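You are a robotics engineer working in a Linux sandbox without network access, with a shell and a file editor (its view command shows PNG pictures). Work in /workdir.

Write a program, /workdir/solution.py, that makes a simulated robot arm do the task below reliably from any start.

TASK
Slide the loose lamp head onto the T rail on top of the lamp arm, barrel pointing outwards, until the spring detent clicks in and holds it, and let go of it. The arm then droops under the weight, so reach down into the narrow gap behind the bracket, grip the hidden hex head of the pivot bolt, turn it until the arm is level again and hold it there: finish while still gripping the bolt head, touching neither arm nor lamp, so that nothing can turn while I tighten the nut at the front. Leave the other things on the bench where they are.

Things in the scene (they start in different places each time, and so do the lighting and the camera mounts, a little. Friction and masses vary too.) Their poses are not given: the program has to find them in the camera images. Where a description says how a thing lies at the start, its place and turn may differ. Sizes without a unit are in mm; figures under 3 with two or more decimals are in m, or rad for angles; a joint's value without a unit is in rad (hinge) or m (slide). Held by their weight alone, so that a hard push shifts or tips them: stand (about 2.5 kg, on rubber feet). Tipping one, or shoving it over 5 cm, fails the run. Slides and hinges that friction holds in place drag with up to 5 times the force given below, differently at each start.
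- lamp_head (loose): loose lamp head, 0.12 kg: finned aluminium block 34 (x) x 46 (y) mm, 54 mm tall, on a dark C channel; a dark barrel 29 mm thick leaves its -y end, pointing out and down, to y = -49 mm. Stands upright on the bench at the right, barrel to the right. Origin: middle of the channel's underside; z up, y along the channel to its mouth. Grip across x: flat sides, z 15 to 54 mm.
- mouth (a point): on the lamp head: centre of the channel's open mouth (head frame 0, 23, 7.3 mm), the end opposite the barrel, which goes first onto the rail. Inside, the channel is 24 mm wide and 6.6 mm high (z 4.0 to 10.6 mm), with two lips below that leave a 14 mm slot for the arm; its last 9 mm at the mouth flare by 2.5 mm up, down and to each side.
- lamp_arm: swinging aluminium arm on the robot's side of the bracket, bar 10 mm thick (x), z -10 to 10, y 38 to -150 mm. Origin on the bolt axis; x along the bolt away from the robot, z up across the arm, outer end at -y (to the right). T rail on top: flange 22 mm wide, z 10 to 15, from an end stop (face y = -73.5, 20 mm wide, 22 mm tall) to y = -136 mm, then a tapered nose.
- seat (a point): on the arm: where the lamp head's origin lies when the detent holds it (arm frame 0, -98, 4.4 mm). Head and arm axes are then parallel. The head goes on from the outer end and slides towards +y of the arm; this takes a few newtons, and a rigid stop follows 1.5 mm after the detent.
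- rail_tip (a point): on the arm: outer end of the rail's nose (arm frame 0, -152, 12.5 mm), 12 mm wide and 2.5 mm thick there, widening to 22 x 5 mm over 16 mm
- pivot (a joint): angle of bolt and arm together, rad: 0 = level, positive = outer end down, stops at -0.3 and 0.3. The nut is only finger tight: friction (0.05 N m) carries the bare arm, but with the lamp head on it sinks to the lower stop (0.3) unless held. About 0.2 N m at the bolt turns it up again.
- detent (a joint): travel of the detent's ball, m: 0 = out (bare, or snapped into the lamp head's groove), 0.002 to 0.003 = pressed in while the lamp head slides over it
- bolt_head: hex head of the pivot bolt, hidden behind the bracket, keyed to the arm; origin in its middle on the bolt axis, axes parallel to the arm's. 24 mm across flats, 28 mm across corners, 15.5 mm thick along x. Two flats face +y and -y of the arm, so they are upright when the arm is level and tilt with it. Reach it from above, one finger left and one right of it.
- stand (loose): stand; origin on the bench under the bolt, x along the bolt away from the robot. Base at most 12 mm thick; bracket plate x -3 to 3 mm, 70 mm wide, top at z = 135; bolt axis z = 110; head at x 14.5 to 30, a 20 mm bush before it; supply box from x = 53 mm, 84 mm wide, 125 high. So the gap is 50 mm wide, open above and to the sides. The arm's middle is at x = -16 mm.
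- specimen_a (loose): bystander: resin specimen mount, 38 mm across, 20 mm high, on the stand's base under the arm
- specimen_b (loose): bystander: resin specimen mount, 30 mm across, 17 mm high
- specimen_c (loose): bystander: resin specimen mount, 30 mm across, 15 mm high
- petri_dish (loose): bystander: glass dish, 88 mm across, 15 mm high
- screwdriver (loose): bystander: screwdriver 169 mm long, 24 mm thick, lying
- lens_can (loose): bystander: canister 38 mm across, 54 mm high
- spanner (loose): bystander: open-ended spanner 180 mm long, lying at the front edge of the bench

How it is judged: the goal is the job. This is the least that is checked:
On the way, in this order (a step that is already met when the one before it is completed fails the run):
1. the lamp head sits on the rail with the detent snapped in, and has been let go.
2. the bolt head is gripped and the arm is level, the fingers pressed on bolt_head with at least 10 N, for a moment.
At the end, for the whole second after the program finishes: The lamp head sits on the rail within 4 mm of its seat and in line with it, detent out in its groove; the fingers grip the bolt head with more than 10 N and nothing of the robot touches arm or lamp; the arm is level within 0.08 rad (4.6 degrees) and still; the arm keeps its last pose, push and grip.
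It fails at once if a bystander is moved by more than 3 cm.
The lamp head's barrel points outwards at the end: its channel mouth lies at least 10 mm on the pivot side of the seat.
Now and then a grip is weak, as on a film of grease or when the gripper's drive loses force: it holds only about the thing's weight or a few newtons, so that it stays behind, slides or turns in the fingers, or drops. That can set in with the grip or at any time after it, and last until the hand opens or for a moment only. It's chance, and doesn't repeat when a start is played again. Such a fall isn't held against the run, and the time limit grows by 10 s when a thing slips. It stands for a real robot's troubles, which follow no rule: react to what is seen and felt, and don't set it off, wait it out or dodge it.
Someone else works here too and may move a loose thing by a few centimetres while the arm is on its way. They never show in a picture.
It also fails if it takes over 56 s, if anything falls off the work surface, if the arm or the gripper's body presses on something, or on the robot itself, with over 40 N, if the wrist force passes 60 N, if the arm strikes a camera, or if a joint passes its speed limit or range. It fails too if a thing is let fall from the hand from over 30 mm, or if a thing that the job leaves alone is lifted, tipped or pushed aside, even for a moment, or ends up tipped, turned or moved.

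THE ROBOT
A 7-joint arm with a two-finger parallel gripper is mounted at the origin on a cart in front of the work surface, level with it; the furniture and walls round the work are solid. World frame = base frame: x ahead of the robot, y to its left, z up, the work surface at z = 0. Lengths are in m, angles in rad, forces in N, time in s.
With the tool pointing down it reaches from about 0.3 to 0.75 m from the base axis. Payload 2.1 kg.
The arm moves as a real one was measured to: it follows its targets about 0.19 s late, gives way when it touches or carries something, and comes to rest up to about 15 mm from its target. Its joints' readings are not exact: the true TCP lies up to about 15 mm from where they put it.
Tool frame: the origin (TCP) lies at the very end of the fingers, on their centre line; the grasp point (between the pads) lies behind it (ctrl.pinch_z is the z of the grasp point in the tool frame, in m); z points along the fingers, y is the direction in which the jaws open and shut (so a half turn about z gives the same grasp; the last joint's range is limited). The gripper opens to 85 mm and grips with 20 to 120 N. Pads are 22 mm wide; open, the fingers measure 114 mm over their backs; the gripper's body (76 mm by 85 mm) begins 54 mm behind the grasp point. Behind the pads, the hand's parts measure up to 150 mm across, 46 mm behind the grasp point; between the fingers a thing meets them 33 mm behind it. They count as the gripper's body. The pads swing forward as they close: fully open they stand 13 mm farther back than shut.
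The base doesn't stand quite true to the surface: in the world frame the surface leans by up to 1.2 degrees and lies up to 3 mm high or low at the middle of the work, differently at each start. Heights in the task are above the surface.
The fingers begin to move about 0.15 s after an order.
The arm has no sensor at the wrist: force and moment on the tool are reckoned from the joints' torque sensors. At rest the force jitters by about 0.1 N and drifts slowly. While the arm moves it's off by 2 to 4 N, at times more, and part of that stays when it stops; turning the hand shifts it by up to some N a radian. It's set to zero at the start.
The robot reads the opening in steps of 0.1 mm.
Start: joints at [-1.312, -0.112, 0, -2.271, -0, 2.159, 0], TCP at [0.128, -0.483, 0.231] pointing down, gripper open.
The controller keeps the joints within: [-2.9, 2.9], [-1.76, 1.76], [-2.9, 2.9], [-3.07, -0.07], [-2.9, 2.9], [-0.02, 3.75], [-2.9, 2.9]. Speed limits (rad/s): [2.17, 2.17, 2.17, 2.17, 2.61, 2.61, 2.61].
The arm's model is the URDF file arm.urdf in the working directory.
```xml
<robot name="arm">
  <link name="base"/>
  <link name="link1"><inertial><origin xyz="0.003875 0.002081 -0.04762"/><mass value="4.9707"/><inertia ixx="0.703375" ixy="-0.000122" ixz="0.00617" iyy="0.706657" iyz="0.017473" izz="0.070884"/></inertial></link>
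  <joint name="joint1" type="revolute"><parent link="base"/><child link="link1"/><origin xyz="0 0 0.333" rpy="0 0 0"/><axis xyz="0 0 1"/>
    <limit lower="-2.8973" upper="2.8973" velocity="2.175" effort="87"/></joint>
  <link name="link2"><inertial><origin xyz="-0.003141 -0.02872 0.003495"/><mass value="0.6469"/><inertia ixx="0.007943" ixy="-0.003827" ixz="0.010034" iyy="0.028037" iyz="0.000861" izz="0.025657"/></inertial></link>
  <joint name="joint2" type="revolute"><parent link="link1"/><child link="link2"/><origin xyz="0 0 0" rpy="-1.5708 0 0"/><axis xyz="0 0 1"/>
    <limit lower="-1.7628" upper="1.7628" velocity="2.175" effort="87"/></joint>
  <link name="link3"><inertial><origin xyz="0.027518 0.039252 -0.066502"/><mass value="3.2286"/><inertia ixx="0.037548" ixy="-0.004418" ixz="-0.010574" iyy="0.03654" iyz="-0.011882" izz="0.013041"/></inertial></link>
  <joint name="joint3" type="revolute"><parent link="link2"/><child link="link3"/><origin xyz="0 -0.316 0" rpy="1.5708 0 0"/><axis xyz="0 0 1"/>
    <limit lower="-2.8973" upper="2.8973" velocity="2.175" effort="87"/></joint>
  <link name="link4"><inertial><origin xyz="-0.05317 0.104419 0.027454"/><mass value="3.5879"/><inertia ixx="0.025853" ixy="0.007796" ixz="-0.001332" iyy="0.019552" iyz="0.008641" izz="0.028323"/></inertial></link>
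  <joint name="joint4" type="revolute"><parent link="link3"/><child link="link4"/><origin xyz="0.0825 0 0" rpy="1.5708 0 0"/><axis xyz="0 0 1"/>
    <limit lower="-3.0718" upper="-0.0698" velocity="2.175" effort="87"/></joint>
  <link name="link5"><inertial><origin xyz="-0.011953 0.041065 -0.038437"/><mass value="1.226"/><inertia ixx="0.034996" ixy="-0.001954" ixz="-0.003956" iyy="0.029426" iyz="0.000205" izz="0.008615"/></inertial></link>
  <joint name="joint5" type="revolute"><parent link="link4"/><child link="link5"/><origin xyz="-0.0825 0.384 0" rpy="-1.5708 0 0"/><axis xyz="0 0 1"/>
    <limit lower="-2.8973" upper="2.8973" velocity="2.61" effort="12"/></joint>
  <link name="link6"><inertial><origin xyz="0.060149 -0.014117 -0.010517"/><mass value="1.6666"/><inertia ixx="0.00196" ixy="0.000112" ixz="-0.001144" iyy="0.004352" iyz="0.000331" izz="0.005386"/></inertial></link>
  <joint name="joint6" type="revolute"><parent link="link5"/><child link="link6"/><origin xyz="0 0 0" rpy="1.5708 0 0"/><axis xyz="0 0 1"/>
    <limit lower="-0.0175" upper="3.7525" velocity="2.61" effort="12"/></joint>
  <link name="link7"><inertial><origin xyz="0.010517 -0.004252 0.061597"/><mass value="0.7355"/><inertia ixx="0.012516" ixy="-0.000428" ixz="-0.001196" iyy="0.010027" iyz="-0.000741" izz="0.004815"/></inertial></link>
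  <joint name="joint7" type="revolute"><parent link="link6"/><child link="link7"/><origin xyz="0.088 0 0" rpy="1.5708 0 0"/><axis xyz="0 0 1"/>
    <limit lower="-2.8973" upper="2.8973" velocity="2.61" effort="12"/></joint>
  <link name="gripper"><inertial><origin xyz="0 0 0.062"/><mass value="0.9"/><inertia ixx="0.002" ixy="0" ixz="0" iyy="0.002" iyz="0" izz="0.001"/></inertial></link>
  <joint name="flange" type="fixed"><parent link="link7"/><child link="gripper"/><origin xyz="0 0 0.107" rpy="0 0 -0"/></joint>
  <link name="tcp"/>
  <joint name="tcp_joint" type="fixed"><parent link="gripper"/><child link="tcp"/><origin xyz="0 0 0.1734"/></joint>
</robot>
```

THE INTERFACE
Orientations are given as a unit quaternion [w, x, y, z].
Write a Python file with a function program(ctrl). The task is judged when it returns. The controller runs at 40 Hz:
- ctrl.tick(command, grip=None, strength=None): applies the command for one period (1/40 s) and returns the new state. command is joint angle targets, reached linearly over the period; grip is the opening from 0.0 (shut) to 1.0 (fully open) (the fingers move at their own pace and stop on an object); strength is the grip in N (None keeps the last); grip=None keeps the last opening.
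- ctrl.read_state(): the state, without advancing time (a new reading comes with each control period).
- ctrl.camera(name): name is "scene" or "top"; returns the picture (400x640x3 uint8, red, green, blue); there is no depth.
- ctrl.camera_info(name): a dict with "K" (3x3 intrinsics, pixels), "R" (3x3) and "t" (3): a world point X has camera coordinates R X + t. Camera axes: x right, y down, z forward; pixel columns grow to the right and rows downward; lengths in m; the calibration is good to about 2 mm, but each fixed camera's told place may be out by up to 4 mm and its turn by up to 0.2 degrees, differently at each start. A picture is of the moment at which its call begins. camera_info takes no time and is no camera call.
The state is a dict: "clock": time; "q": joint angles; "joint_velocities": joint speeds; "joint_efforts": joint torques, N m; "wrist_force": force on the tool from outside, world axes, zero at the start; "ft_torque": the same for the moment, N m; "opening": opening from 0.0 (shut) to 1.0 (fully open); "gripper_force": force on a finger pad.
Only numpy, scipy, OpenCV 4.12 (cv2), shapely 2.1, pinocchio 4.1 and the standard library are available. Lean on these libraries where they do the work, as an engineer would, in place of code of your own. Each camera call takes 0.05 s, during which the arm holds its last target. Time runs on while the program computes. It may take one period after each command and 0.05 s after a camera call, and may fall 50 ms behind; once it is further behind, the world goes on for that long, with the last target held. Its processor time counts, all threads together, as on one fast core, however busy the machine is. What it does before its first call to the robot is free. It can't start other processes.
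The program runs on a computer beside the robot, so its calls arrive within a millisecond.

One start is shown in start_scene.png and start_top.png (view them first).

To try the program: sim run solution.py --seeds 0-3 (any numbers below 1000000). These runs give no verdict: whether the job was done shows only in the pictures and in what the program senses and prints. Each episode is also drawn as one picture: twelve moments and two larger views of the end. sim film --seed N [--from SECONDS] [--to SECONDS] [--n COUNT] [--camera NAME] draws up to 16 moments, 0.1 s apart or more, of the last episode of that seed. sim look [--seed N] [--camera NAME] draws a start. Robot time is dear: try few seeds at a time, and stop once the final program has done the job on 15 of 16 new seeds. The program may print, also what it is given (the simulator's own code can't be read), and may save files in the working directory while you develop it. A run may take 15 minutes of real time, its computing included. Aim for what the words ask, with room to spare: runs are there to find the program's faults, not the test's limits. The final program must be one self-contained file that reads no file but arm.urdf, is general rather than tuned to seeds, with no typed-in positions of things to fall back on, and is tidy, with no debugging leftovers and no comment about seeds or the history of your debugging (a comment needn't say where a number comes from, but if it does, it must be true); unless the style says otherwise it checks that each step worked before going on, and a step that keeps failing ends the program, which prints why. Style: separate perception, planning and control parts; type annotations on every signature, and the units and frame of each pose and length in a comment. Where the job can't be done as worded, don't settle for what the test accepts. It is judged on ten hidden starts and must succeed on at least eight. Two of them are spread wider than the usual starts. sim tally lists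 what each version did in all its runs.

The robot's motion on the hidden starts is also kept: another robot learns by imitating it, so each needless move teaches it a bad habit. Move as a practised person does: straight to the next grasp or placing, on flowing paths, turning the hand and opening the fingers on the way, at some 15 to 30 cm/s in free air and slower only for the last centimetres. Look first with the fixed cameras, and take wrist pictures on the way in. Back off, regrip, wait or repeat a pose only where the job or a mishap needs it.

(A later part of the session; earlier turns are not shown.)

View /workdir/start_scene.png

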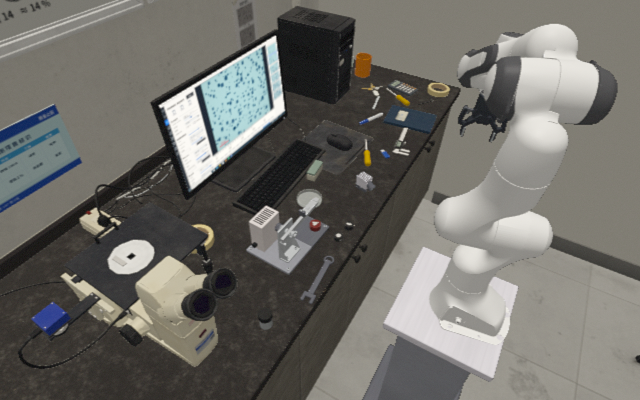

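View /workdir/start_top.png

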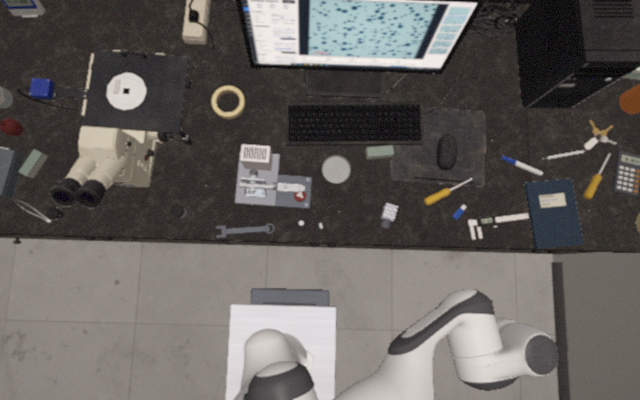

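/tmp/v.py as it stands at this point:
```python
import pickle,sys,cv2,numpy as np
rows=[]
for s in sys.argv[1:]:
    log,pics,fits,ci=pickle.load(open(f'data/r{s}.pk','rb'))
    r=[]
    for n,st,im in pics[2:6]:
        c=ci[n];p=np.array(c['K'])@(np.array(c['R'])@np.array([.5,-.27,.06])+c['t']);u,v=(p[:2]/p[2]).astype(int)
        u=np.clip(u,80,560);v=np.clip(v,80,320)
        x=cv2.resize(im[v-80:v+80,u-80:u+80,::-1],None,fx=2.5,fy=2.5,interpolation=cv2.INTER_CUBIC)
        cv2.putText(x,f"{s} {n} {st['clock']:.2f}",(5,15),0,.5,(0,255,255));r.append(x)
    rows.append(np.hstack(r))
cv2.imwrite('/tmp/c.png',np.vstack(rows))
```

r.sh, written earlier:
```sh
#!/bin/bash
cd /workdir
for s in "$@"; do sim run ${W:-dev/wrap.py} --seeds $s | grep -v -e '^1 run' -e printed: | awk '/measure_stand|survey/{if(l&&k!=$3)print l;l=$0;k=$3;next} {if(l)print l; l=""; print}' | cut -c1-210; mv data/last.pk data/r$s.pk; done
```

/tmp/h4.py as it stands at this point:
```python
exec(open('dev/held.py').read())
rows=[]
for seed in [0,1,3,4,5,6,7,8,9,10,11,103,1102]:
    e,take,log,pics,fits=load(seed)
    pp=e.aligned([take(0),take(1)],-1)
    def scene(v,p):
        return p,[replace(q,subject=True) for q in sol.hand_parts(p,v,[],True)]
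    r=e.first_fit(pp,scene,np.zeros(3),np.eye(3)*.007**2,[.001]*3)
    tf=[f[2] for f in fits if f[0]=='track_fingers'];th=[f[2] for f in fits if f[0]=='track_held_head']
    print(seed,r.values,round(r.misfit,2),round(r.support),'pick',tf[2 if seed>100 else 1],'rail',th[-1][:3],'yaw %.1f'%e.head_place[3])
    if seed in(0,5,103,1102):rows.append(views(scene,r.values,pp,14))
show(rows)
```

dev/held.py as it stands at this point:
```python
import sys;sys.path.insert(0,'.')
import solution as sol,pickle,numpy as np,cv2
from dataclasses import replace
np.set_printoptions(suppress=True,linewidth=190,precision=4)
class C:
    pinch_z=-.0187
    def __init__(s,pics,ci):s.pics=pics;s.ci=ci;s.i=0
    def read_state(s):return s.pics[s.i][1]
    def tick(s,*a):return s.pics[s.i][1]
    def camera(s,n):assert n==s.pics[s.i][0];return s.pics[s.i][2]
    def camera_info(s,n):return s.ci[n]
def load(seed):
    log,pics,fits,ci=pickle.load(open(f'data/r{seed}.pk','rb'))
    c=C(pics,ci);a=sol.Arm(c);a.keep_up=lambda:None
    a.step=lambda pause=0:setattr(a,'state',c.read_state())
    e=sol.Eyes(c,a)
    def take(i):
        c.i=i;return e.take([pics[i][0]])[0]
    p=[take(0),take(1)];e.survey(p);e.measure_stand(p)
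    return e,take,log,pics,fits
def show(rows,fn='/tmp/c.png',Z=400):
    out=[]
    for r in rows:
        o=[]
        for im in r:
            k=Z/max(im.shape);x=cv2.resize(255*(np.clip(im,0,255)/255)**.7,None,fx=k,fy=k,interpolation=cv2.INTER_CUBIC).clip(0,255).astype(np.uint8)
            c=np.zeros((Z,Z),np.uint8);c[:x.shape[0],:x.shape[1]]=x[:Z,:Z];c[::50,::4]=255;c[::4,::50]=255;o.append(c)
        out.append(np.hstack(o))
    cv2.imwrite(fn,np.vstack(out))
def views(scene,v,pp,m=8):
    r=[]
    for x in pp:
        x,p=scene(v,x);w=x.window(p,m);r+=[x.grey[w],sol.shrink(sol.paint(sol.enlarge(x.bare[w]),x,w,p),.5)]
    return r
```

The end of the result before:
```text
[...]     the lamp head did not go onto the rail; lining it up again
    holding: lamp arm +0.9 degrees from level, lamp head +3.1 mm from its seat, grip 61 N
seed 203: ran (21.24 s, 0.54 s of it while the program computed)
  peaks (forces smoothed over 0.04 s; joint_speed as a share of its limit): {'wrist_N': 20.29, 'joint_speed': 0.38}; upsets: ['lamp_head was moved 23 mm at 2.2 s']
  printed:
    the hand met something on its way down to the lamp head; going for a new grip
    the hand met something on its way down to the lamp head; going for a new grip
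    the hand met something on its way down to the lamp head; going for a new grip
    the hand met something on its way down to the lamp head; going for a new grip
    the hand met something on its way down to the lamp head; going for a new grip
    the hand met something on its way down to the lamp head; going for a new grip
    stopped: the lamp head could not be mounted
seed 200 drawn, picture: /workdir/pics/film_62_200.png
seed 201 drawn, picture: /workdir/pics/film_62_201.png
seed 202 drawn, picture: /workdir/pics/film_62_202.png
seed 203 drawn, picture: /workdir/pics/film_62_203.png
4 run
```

```bash
cd /workdir && dev/r.sh 202 203; python /tmp/v.py 203 202
```

View /workdir/pics/film_62_203.png

View /tmp/c.png

```text
seed 202: ran (15.33 s, 0.43 s of it while the program computed)
  peaks (forces smoothed over 0.04 s; joint_speed as a share of its limit): {'wrist_N': 7.64, 'joint_speed': 0.63}
     0.10- 0.10 survey            mis 0.08 sup 517 [ 0.4891 -0.2034 -0.0027 -1.5519 -0.0001  0.0031] d [ 0.0018 -0.0004 -0.0027  0.0189 -0.0001  0.0031]
     0.80- 1.00 measure_stand     mis 0.09 sup 6136 [ 0.5525  0.1785 -0.0054  0.0571  0.0008 -0.0001  0.0232  0.0022 -0.    ] d [ 0.0017  0.002  -0.0054  0.0071  0.0008 -0.0001  0.0232  0.0023 -0.0031]
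     2.48- 2.52 fit_loose_head    mis 0.07 sup 255 [ 0.489  -0.2034 -1.5341] d [-0.      0.0003  0.01  ]
     2.52- 2.60 track_fingers     mis 0.06 sup 32 [0.0025 0.0116 0.0024] d [0.0005 0.0036 0.0024]
     2.80- 2.85 fit_loose_head    mis 0.07 sup 250 [ 0.4893 -0.2035 -1.5327] d [0.0001 0.0004 0.0061]
     2.85- 2.92 track_fingers     mis 0.08 sup 31 [0.0027 0.0106 0.0027] d [ 0.0002 -0.001   0.0003]
     6.30- 6.50 track_held_head   mis 0.15 sup 351 [ 0.0064  0.0032 -0.0009 -0.0037  0.0376 -0.0093] d [ 0.0037 -0.0074 -0.0036 -0.0015 -0.0022 -0.0115]
     6.62- 6.78 track_held_head   mis 0.17 sup 185 [ 0.0047  0.0038 -0.0034 -0.0052  0.0364 -0.0211] d [-0.0017  0.0006 -0.0025 -0.0015 -0.0012 -0.0118]
     6.92- 7.08 track_held_head   mis 0.13 sup 206 [ 0.0032  0.0035 -0.0043 -0.0058  0.0361 -0.0272] d [-0.0014 -0.0003 -0.0009 -0.0007 -0.0003 -0.0061]
     9.62- 9.62 fit_lamp          mis 0.11 sup 339 [ 0.0008 -0.0003] d [0.0003 0.0001]
    10.35-10.40 fit_lamp          mis 0.11 sup 399 [0.0126 0.0002] d [ 0.0071 -0.0005]
    12.03-12.07 fit_lamp          mis 0.09 sup 459 [0.0067 0.0004] d [ 0.0028 -0.    ]
    12.07-12.12 track_fingers     mis 0.14 sup 38 [ 0.0015  0.0055 -0.008 ] d [-0.0005  0.0037 -0.0029]
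    13.72-13.72 fit_lamp          mis 0.12 sup 498 [0.024  0.0014] d [0.0001 0.    ]
    holding: lamp arm +1.4 degrees from level, lamp head +1.4 mm from its seat, grip 60 N
seed 202 drawn, picture: /workdir/pics/film_63_202.png
seed 203: ran (14.67 s, 0.68 s of it while the program computed)
  peaks (forces smoothed over 0.04 s; joint_speed as a share of its limit): {'wrist_N': 29.9, 'joint_speed': 0.38}; upsets: ['lamp_head was moved 23 mm at 2.2 s']
     0.10- 0.10 survey            mis 0.08 sup 321 [ 0.6212 -0.2572 -0.0007 -3.0379  0.0013 -0.0122] d [-0.0067  0.0055 -0.0007  0.1037  0.0013 -0.0122]
     0.99- 1.19 measure_stand     mis 0.08 sup 6159 [ 0.5558  0.1253  0.0005 -0.0758 -0.0085 -0.0059 -0.0487 -0.0001 -0.0092] d [ 0.0008 -0.0013  0.0005 -0.0258 -0.0085 -0.0059 -0.0487 -0.0014  0.0031]
     2.99- 3.07 fit_loose_head    mis 0.17 sup 100 [ 0.6214 -0.2582 -3.062 ] d [ 0.0002 -0.0023 -0.0084]
     3.24- 3.32 fit_loose_head    mis 0.17 sup 103 [ 0.6228 -0.2649 -3.141 ] d [-0.0008  0.0015 -0.0301]
     3.32- 3.39 track_fingers     mis 0.13 sup 43 [-0.0052  0.0155  0.0014] d [-0.0072  0.0075  0.0014]
     3.59- 3.67 fit_loose_head    mis 0.11 sup 126 [ 0.6209 -0.2574 -3.0571] d [0.0001 0.     0.0133]
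     3.67- 3.77 track_fingers     mis 0.11 sup 46 [-0.0058  0.0163  0.0046] d [-0.0006  0.0007  0.0032]
    the fingers have no firm grip on the lamp head; going for a new grip
     5.59- 5.59 fit_loose_head    mis 0.07 sup 141 [ 0.6211 -0.2599 -3.0239] d [-0.0003 -0.0019 -0.0031]
    the fingers have no firm grip on the lamp head; going for a new grip
     7.08- 7.08 fit_loose_head    mis 0.09 sup 126 [ 0.6216 -0.2611 -3.019 ] d [-0.0004 -0.0022 -0.0141]
    the fingers have no firm grip on the lamp head; going for a new grip
     8.53- 8.53 fit_loose_head    mis 0.10 sup 123 [ 0.6215 -0.2617 -3.0277] d [-0.0001 -0.0019 -0.017 ]
    the fingers have no firm grip on the lamp head; going for a new grip
    10.01-10.01 fit_loose_head    mis 0.10 sup 123 [ 0.6216 -0.2622 -3.0276] d [-0.0002 -0.0018 -0.0104]
    the fingers have no firm grip on the lamp head; going for a new grip
    11.47-11.47 fit_loose_head    mis 0.11 sup 118 [ 0.6216 -0.2632 -3.0262] d [-0.0003 -0.0019 -0.0078]
    the fingers have no firm grip on the lamp head; going for a new grip
    12.93-12.93 fit_loose_head    mis 0.10 sup 116 [ 0.6217 -0.2628 -3.0348] d [-0.0001 -0.0015 -0.0149]
    stopped: the lamp head could not be mounted
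seed 203 drawn, picture: /workdir/pics/film_64_203.png
```

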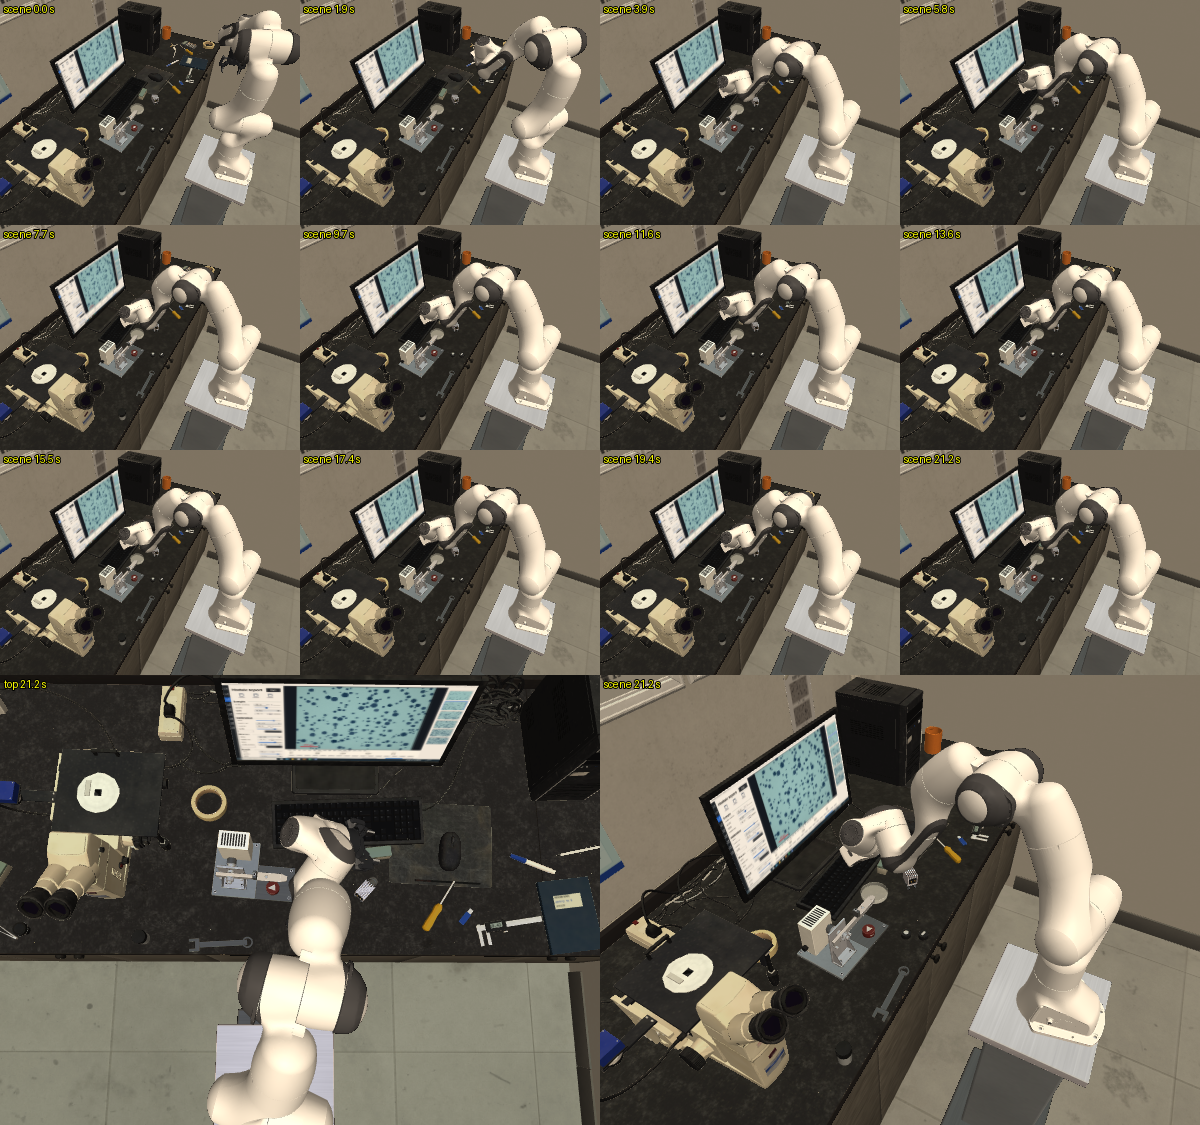

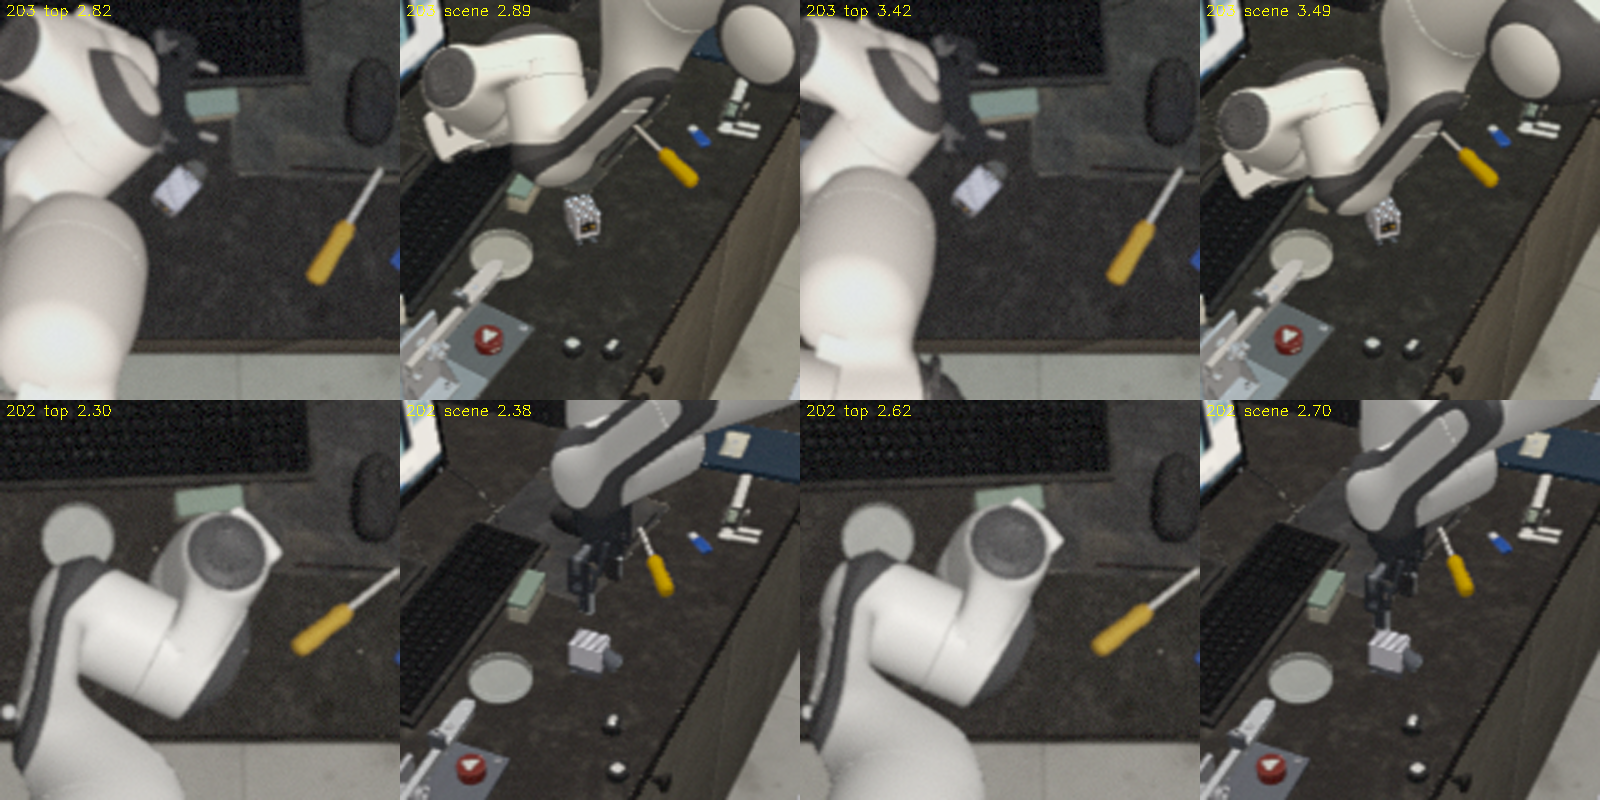

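```bash
cd /workdir && cat dev/grab.py; cat > dev/grab2.py <<'E'
import pickle,glob
def program(ctrl):
    pics=[(n,ctrl.read_state(),ctrl.camera(n)) for n in('top','scene')]
    k=len(glob.glob('data/r3??.pk'))
    pickle.dump(([],pics,[],{n:ctrl.camera_info(n) for n in('top','scene')}),open(f'data/r{300+k}.pk','wb'))
E
for s in $(seq 300 323); do sim run dev/grab2.py --seeds $s >/dev/null; done; ls data/r3??.pk | wc -l
cat > /tmp/s1.py <<'E'
exec(open('dev/held.py').read())
import time
tiles=[]
for seed in [0,1,3,4,5,6,7,8,9,10,11,102,103,202,203]+list(range(300,324)):
    log,pics,fits,ci=pickle.load(open(f'data/r{seed}.pk','rb'))
    c=C(pics,ci);a=sol.Arm(c);a.keep_up=lambda:None;a.step=lambda pause=0:None;e=sol.Eyes(c,a)
    def take(i):
        c.i=i;return e.take([pics[i][0]])[0]
    pp=[take(0),take(1)];top=pp[0]
    def scene(values,picture):
        return picture.nudged(values[4:]), sol.head_parts(sol.upright(values[:4], e.lean), picture.eye)
    t0=time.time();e.stand_place=e.spot_stand(top,sol.BENCH_LEFT,.25);t1=time.time()
    top=replace(top,grey=sol.erase(top.grey,top,sol.stand_parts(e.stand,0.,True),3));s=''
    pl=e.spot_head(top,'upright',sol.BENCH_RIGHT,.3,sol.ALL_TURNS,4);t2=time.time()
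    for p in pl:
        f=e.first_fit(pp,scene,np.r_[p,0,0],sol.variances(0.01,0.01,0.005,0.3,0.006,0.006),[0.001]*3+[0.04]+[0.001]*2)
        u,v=top.project(f.values[:3]+(0,0,.05)).round().astype(int);rgb=pics[0][2][v-3:v+4,u-3:u+4].reshape(-1,3).mean(0)
        s+=' | %.2f %.2f %4.1f m%.2f s%3.0f g%+.2f'%(*f.values[[0,1,3]],f.misfit,f.support,rgb[1]/(rgb[0]+rgb[2])*2-1)
    print('%3d'%seed,e.stand_place[[0,1,3]].round(2),s,'%.2f %.2f %.2f'%(t1-t0,t2-t1,(time.time()-t2)/4))
    if seed>=300:
        x=pics[0][2][130:300,180:500,::-1].copy();cv2.putText(x,str(seed),(3,14),0,.5,(0,255,255));tiles.append(x)
cv2.imwrite('/tmp/c.png',np.vstack([np.hstack(tiles[i:i+4]) for i in range(0,24,4)]))
E
python /tmp/s1.py
```

View /tmp/c.png

```text
import numpy as np, pickle, time, os
def program(ctrl):
    d={}
    for n in ('scene','top'):
        d[n]=[ctrl.camera(n) for _ in range(4)]
        d[n+'_info']=ctrl.camera_info(n)
    d['state']=ctrl.read_state()
    k=int(abs(d['top_info']['t'][0])*1e7)
    pickle.dump(d,open(f'data/g{k}.pkl','wb'))
24
  0 [ 0.56  0.2  -0.15]  | 0.48 -0.27 -0.4 m0.06 s515 g-0.01 | 0.62 -0.26 -3.1 m0.10 s326 g+0.08 | 0.63 -0.30  0.1 m0.11 s267 g+0.09 | 0.47 -0.40 -2.4 m0.24 s 31 g+0.20 0.02 0.02 0.08
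  1 [0.53 0.19 0.15]  | 0.50 -0.39  2.1 m0.05 s498 g+0.03 | 0.62 -0.26 -3.1 m0.12 s312 g+0.12 | 0.62 -0.29  0.1 m0.14 s262 g+0.12 | 0.54 0.07 -2.0 m0.28 s 78 g+0.00 0.01 0.02 0.08
  3 [0.49 0.13 0.05]  | 0.50 -0.31 -0.0 m0.08 s409 g-0.01 | 0.62 -0.27 -3.1 m0.12 s310 g+0.07 | 0.63 -0.30  0.1 m0.12 s258 g+0.07 | 0.48 -0.42  0.8 m0.28 s 48 g+0.20 0.01 0.02 0.09
  4 [ 0.55  0.16 -0.1 ]  | 0.51 -0.26 -0.1 m0.08 s446 g-0.03 | 0.62 -0.26 -3.1 m0.10 s306 g+0.07 | 0.62 -0.30  0.1 m0.13 s268 g+0.07 | 0.46 -0.42  0.7 m0.25 s 87 g+0.22 0.02 0.02 0.09
  5 [ 0.57  0.2  -0.1 ]  | 0.48 -0.28  0.6 m0.08 s394 g-0.00 | 0.62 -0.26 -3.1 m0.11 s288 g+0.07 | 0.62 -0.30  0.1 m0.12 s258 g+0.07 | 0.48 -0.40 -2.4 m0.23 s 40 g+0.23 0.01 0.02 0.09
  6 [ 0.53  0.21 -0.05]  | 0.49 -0.31 -2.6 m0.08 s421 g-0.01 | 0.62 -0.26 -3.1 m0.10 s289 g+0.07 | 0.63 -0.30  0.1 m0.12 s236 g+0.07 | 0.46 -0.46 -2.1 m0.23 s 12 g+0.19 0.02 0.02 0.09
  7 [ 0.54  0.18 -0.1 ]  | 0.55 -0.23 -2.7 m0.08 s433 g-0.01 | 0.62 -0.26 -3.1 m0.12 s298 g+0.07 | 0.63 -0.30  0.1 m0.12 s253 g+0.07 | 0.44 -0.39 -2.4 m0.23 s 33 g+0.22 0.02 0.02 0.09
  8 [0.55 0.19 0.1 ]  | 0.52 -0.32 -0.6 m0.04 s465 g+0.01 | 0.62 -0.27 -3.1 m0.11 s295 g+0.10 | 0.63 -0.30  0.1 m0.12 s251 g+0.10 | 0.48 -0.40 -2.4 m0.23 s 32 g+0.22 0.02 0.02 0.09
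  9 [0.49 0.19 0.1 ]  | 0.41 -0.34  0.0 m0.08 s421 g-0.02 | 0.62 -0.26 -3.0 m0.12 s294 g+0.07 | 0.63 -0.30  0.1 m0.14 s245 g+0.07 | 0.49 -0.41  0.6 m0.27 s102 g+0.23 0.01 0.02 0.09
 10 [ 0.53  0.16 -0.1 ]  | 0.47 -0.23  0.2 m0.08 s443 g-0.01 | 0.62 -0.26 -3.1 m0.09 s318 g+0.09 | 0.63 -0.30  0.1 m0.11 s271 g+0.09 | 0.52 0.04 -1.4 m0.26 s 64 g-0.00 0.01 0.02 0.09
 11 [ 0.5   0.15 -0.15]  | 0.49 -0.29  2.1 m0.07 s522 g-0.00 | 0.62 -0.26 -3.1 m0.12 s304 g+0.08 | 0.62 -0.30  0.1 m0.14 s226 g+0.08 | 0.48 -0.38  0.6 m0.28 s119 g+0.22 0.02 0.02 0.09
102 [ 0.57  0.14 -0.1 ]  | 0.52 -0.21 -3.1 m0.09 s442 g-0.01 | 0.63 -0.26 -3.1 m0.11 s306 g+0.08 | 0.63 -0.30  0.1 m0.13 s243 g+0.08 | 0.48 -0.38 -2.5 m0.23 s 36 g+0.19 0.02 0.02 0.09
103 [0.49 0.25 0.1 ]  | 0.49 -0.30 -2.8 m0.08 s442 g-0.01 | 0.62 -0.25 -3.1 m0.11 s301 g+0.07 | 0.49 0.10  1.0 m0.25 s 98 g-0.14 | 0.63 -0.29  0.1 m0.14 s257 g+0.07 0.02 0.02 0.08
202 [0.55 0.18 0.05]  | 0.49 -0.20 -1.6 m0.08 s517 g-0.02 | 0.63 -0.27 -3.0 m0.12 s298 g+0.10 | 0.63 -0.30  0.1 m0.12 s256 g+0.10 | 0.47 -0.41  0.6 m0.30 s 56 g+0.22 0.02 0.02 0.09
203 [ 0.55  0.13 -0.05]  | 0.53 -0.26  0.8 m0.10 s422 g-0.03 | 0.62 -0.26 -3.0 m0.08 s321 g+0.08 | 0.55 0.02  0.9 m0.27 s114 g-0.00 | 0.63 -0.29  0.1 m0.13 s305 g+0.08 0.02 0.02 0.09
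300 [ 0.54  0.16 -0.1 ]  | 0.49 -0.26 -0.1 m0.08 s443 g-0.02 | 0.62 -0.26 -3.1 m0.12 s305 g+0.10 | 0.63 -0.30  0.1 m0.12 s242 g+0.10 | 0.56 -0.33 -1.6 m0.17 s-25 g-0.01 0.01 0.02 0.08
301 [0.54 0.2  0.15]  | 0.43 -0.39  2.1 m0.06 s500 g-0.01 | 0.62 -0.26 -3.1 m0.12 s306 g+0.09 | 0.63 -0.30  0.1 m0.13 s227 g+0.09 | 0.56 -0.33 -1.6 m0.19 s-82 g-0.02 0.01 0.02 0.09
302 [ 0.52  0.21 -0.  ]  | 0.44 -0.30  2.4 m0.05 s509 g-0.04 | 0.63 -0.27 -3.0 m0.11 s311 g+0.07 | 0.63 -0.30  0.1 m0.12 s268 g+0.07 | 0.45 -0.42 -2.6 m0.25 s 20 g+0.22 0.01 0.02 0.09
303 [ 0.5   0.21 -0.1 ]  | 0.51 -0.18  1.1 m0.06 s495 g-0.02 | 0.62 -0.26 -3.1 m0.10 s316 g+0.07 | 0.46 -0.42  0.6 m0.27 s 96 g+0.22 | 0.63 -0.30  0.1 m0.15 s265 g+0.07 0.02 0.02 0.09
304 [0.54 0.14 0.05]  | 0.51 -0.21 -2.3 m0.06 s456 g+0.00 | 0.62 -0.26 -3.1 m0.10 s300 g+0.08 | 0.62 -0.29  0.1 m0.13 s254 g+0.08 | 0.47 -0.42 -2.6 m0.22 s 29 g+0.19 0.02 0.02 0.08
305 [ 0.56  0.12 -0.  ]  | 0.49 -0.14 -2.0 m0.05 s510 g-0.02 | 0.62 -0.26 -3.1 m0.11 s293 g+0.07 | 0.63 -0.29  0.1 m0.11 s250 g+0.08 | 0.57 0.00 -1.5 m0.31 s 31 g-0.01 0.01 0.02 0.09
306 [0.51 0.2  0.1 ]  | 0.48 -0.35  2.1 m0.06 s484 g-0.01 | 0.62 -0.26 -3.1 m0.12 s298 g+0.07 | 0.63 -0.30  0.1 m0.13 s252 g+0.08 | 0.45 -0.43 -2.6 m0.28 s 56 g+0.21 0.01 0.02 0.08
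307 [0.49 0.12 0.1 ]  | 0.41 -0.26 -1.4 m0.06 s486 g-0.02 | 0.62 -0.26 -3.1 m0.10 s349 g+0.09 | 0.63 -0.29  0.1 m0.11 s301 g+0.09 | 0.45 -0.39  0.6 m0.24 s 99 g+0.20 0.02 0.02 0.09
308 [ 0.48  0.18 -0.  ]  | 0.54 -0.27  2.4 m0.07 s507 g-0.03 | 0.62 -0.26 -3.1 m0.11 s314 g+0.07 | 0.62 -0.30  0.1 m0.12 s245 g+0.08 | 0.45 -0.44 -2.8 m0.21 s 71 g+0.22 0.01 0.02 0.09
309 [ 0.54  0.15 -0.  ]  | 0.53 -0.21  0.2 m0.07 s450 g-0.02 | 0.63 -0.27 -3.1 m0.11 s322 g+0.08 | 0.61 0.10 -2.7 m0.23 s161 g+0.00 | 0.63 -0.30  0.1 m0.12 s250 g+0.08 0.01 0.02 0.09
310 [0.51 0.11 0.05]  | 0.49 -0.29  0.6 m0.11 s414 g+0.00 | 0.62 -0.26 -3.1 m0.10 s345 g+0.10 | 0.61 0.10 -1.6 m0.31 s 85 g+0.02 | 0.63 -0.30  0.1 m0.12 s299 g+0.09 0.02 0.02 0.09
311 [0.48 0.13 0.05]  | 0.47 -0.40  1.9 m0.07 s459 g-0.01 | 0.63 -0.26 -3.1 m0.11 s296 g+0.08 | 0.63 -0.30  0.1 m0.14 s236 g+0.08 | 0.57 -0.32 -1.3 m0.14 s-64 g-0.01 0.02 0.02 0.09
312 [ 0.53  0.14 -0.15]  | 0.52 -0.21 -0.2 m0.06 s473 g-0.02 | 0.62 -0.26 -3.0 m0.10 s315 g+0.07 | 0.51 0.04 -3.4 m0.29 s158 g-0.01 | 0.47 -0.40 -2.6 m0.25 s 23 g+0.22 0.02 0.02 0.09
313 [ 0.57  0.19 -0.05]  | 0.51 -0.29  2.6 m0.05 s517 g-0.02 | 0.62 -0.26 -3.0 m0.09 s305 g+0.07 | 0.57 0.07 -2.3 m0.22 s170 g-0.01 | 0.63 -0.29  0.1 m0.14 s281 g+0.07 0.01 0.02 0.09
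314 [ 0.54  0.18 -0.  ]  | 0.52 -0.30 -2.3 m0.08 s434 g-0.01 | 0.62 -0.26 -3.1 m0.11 s308 g+0.09 | 0.55 0.07 -1.4 m0.24 s 99 g-0.01 | 0.46 -0.41  3.1 m0.23 s 20 g+0.18 0.02 0.02 0.09
315 [0.53 0.15 0.1 ]  | 0.48 -0.37  1.1 m0.07 s472 g-0.02 | 0.62 -0.27 -3.1 m0.11 s315 g+0.06 | 0.63 -0.30  0.1 m0.11 s264 g+0.07 | 0.48 -0.44 -2.4 m0.26 s 50 g+0.22 0.02 0.02 0.10
316 [ 0.56  0.21 -0.  ]  | 0.47 -0.15 -1.8 m0.08 s515 g-0.01 | 0.62 -0.26 -3.0 m0.12 s331 g+0.08 | 0.62 -0.30  0.1 m0.13 s298 g+0.08 | 0.44 -0.43  0.9 m0.30 s 50 g+0.20 0.02 0.02 0.09
317 [0.5  0.21 0.1 ]  | 0.47 -0.29  2.1 m0.05 s545 g-0.02 | 0.62 -0.26 -3.1 m0.09 s319 g+0.06 | 0.63 -0.30  0.1 m0.12 s256 g+0.06 | 0.47 -0.43  0.7 m0.25 s 89 g+0.20 0.02 0.02 0.09
318 [ 0.58  0.13 -0.1 ]  | 0.50 -0.25 -2.8 m0.08 s421 g+0.00 | 0.62 -0.26 -3.1 m0.12 s271 g+0.08 | 0.48 -0.37 -2.5 m0.23 s 60 g+0.20 | 0.62 -0.30  0.1 m0.12 s231 g+0.08 0.02 0.02 0.09
319 [ 0.47  0.11 -0.05]  | 0.52 -0.25 -2.4 m0.07 s432 g-0.01 | 0.62 -0.26 -3.0 m0.09 s294 g+0.08 | 0.62 -0.30  0.1 m0.11 s257 g+0.08 | 0.45 -0.43  0.5 m0.26 s 55 g+0.22 0.02 0.02 0.09
320 [0.54 0.14 0.05]  | 0.48 -0.31 -0.3 m0.05 s486 g-0.00 | 0.62 -0.26 -3.1 m0.11 s320 g+0.11 | 0.63 -0.30  0.1 m0.11 s276 g+0.12 | 0.45 -0.41  0.5 m0.26 s112 g+0.22 0.02 0.02 0.09
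321 [0.54 0.12 0.05]  | 0.44 -0.29 -0.8 m0.05 s521 g-0.01 | 0.62 -0.26 -3.1 m0.11 s318 g+0.08 | 0.63 0.10 -2.2 m0.22 s 26 g-0.02 | 0.55 -0.02 -1.8 m0.32 s 58 g-0.02 0.02 0.02 0.09
322 [ 0.48  0.07 -0.1 ]  | 0.47 -0.23  0.7 m0.07 s447 g-0.02 | 0.62 -0.27 -3.1 m0.10 s317 g+0.07 | 0.63 -0.30  0.1 m0.11 s269 g+0.07 | 0.42 -0.41 -2.5 m0.22 s 43 g+0.22 0.02 0.02 0.09
323 [0.55 0.11 0.05]  | 0.42 -0.34  2.2 m0.06 s517 g-0.02 | 0.62 -0.26 -3.1 m0.11 s286 g+0.07 | 0.63 -0.30  0.1 m0.13 s223 g+0.07 | 0.46 -0.42  0.5 m0.27 s111 g+0.23 0.01 0.02 0.09
```

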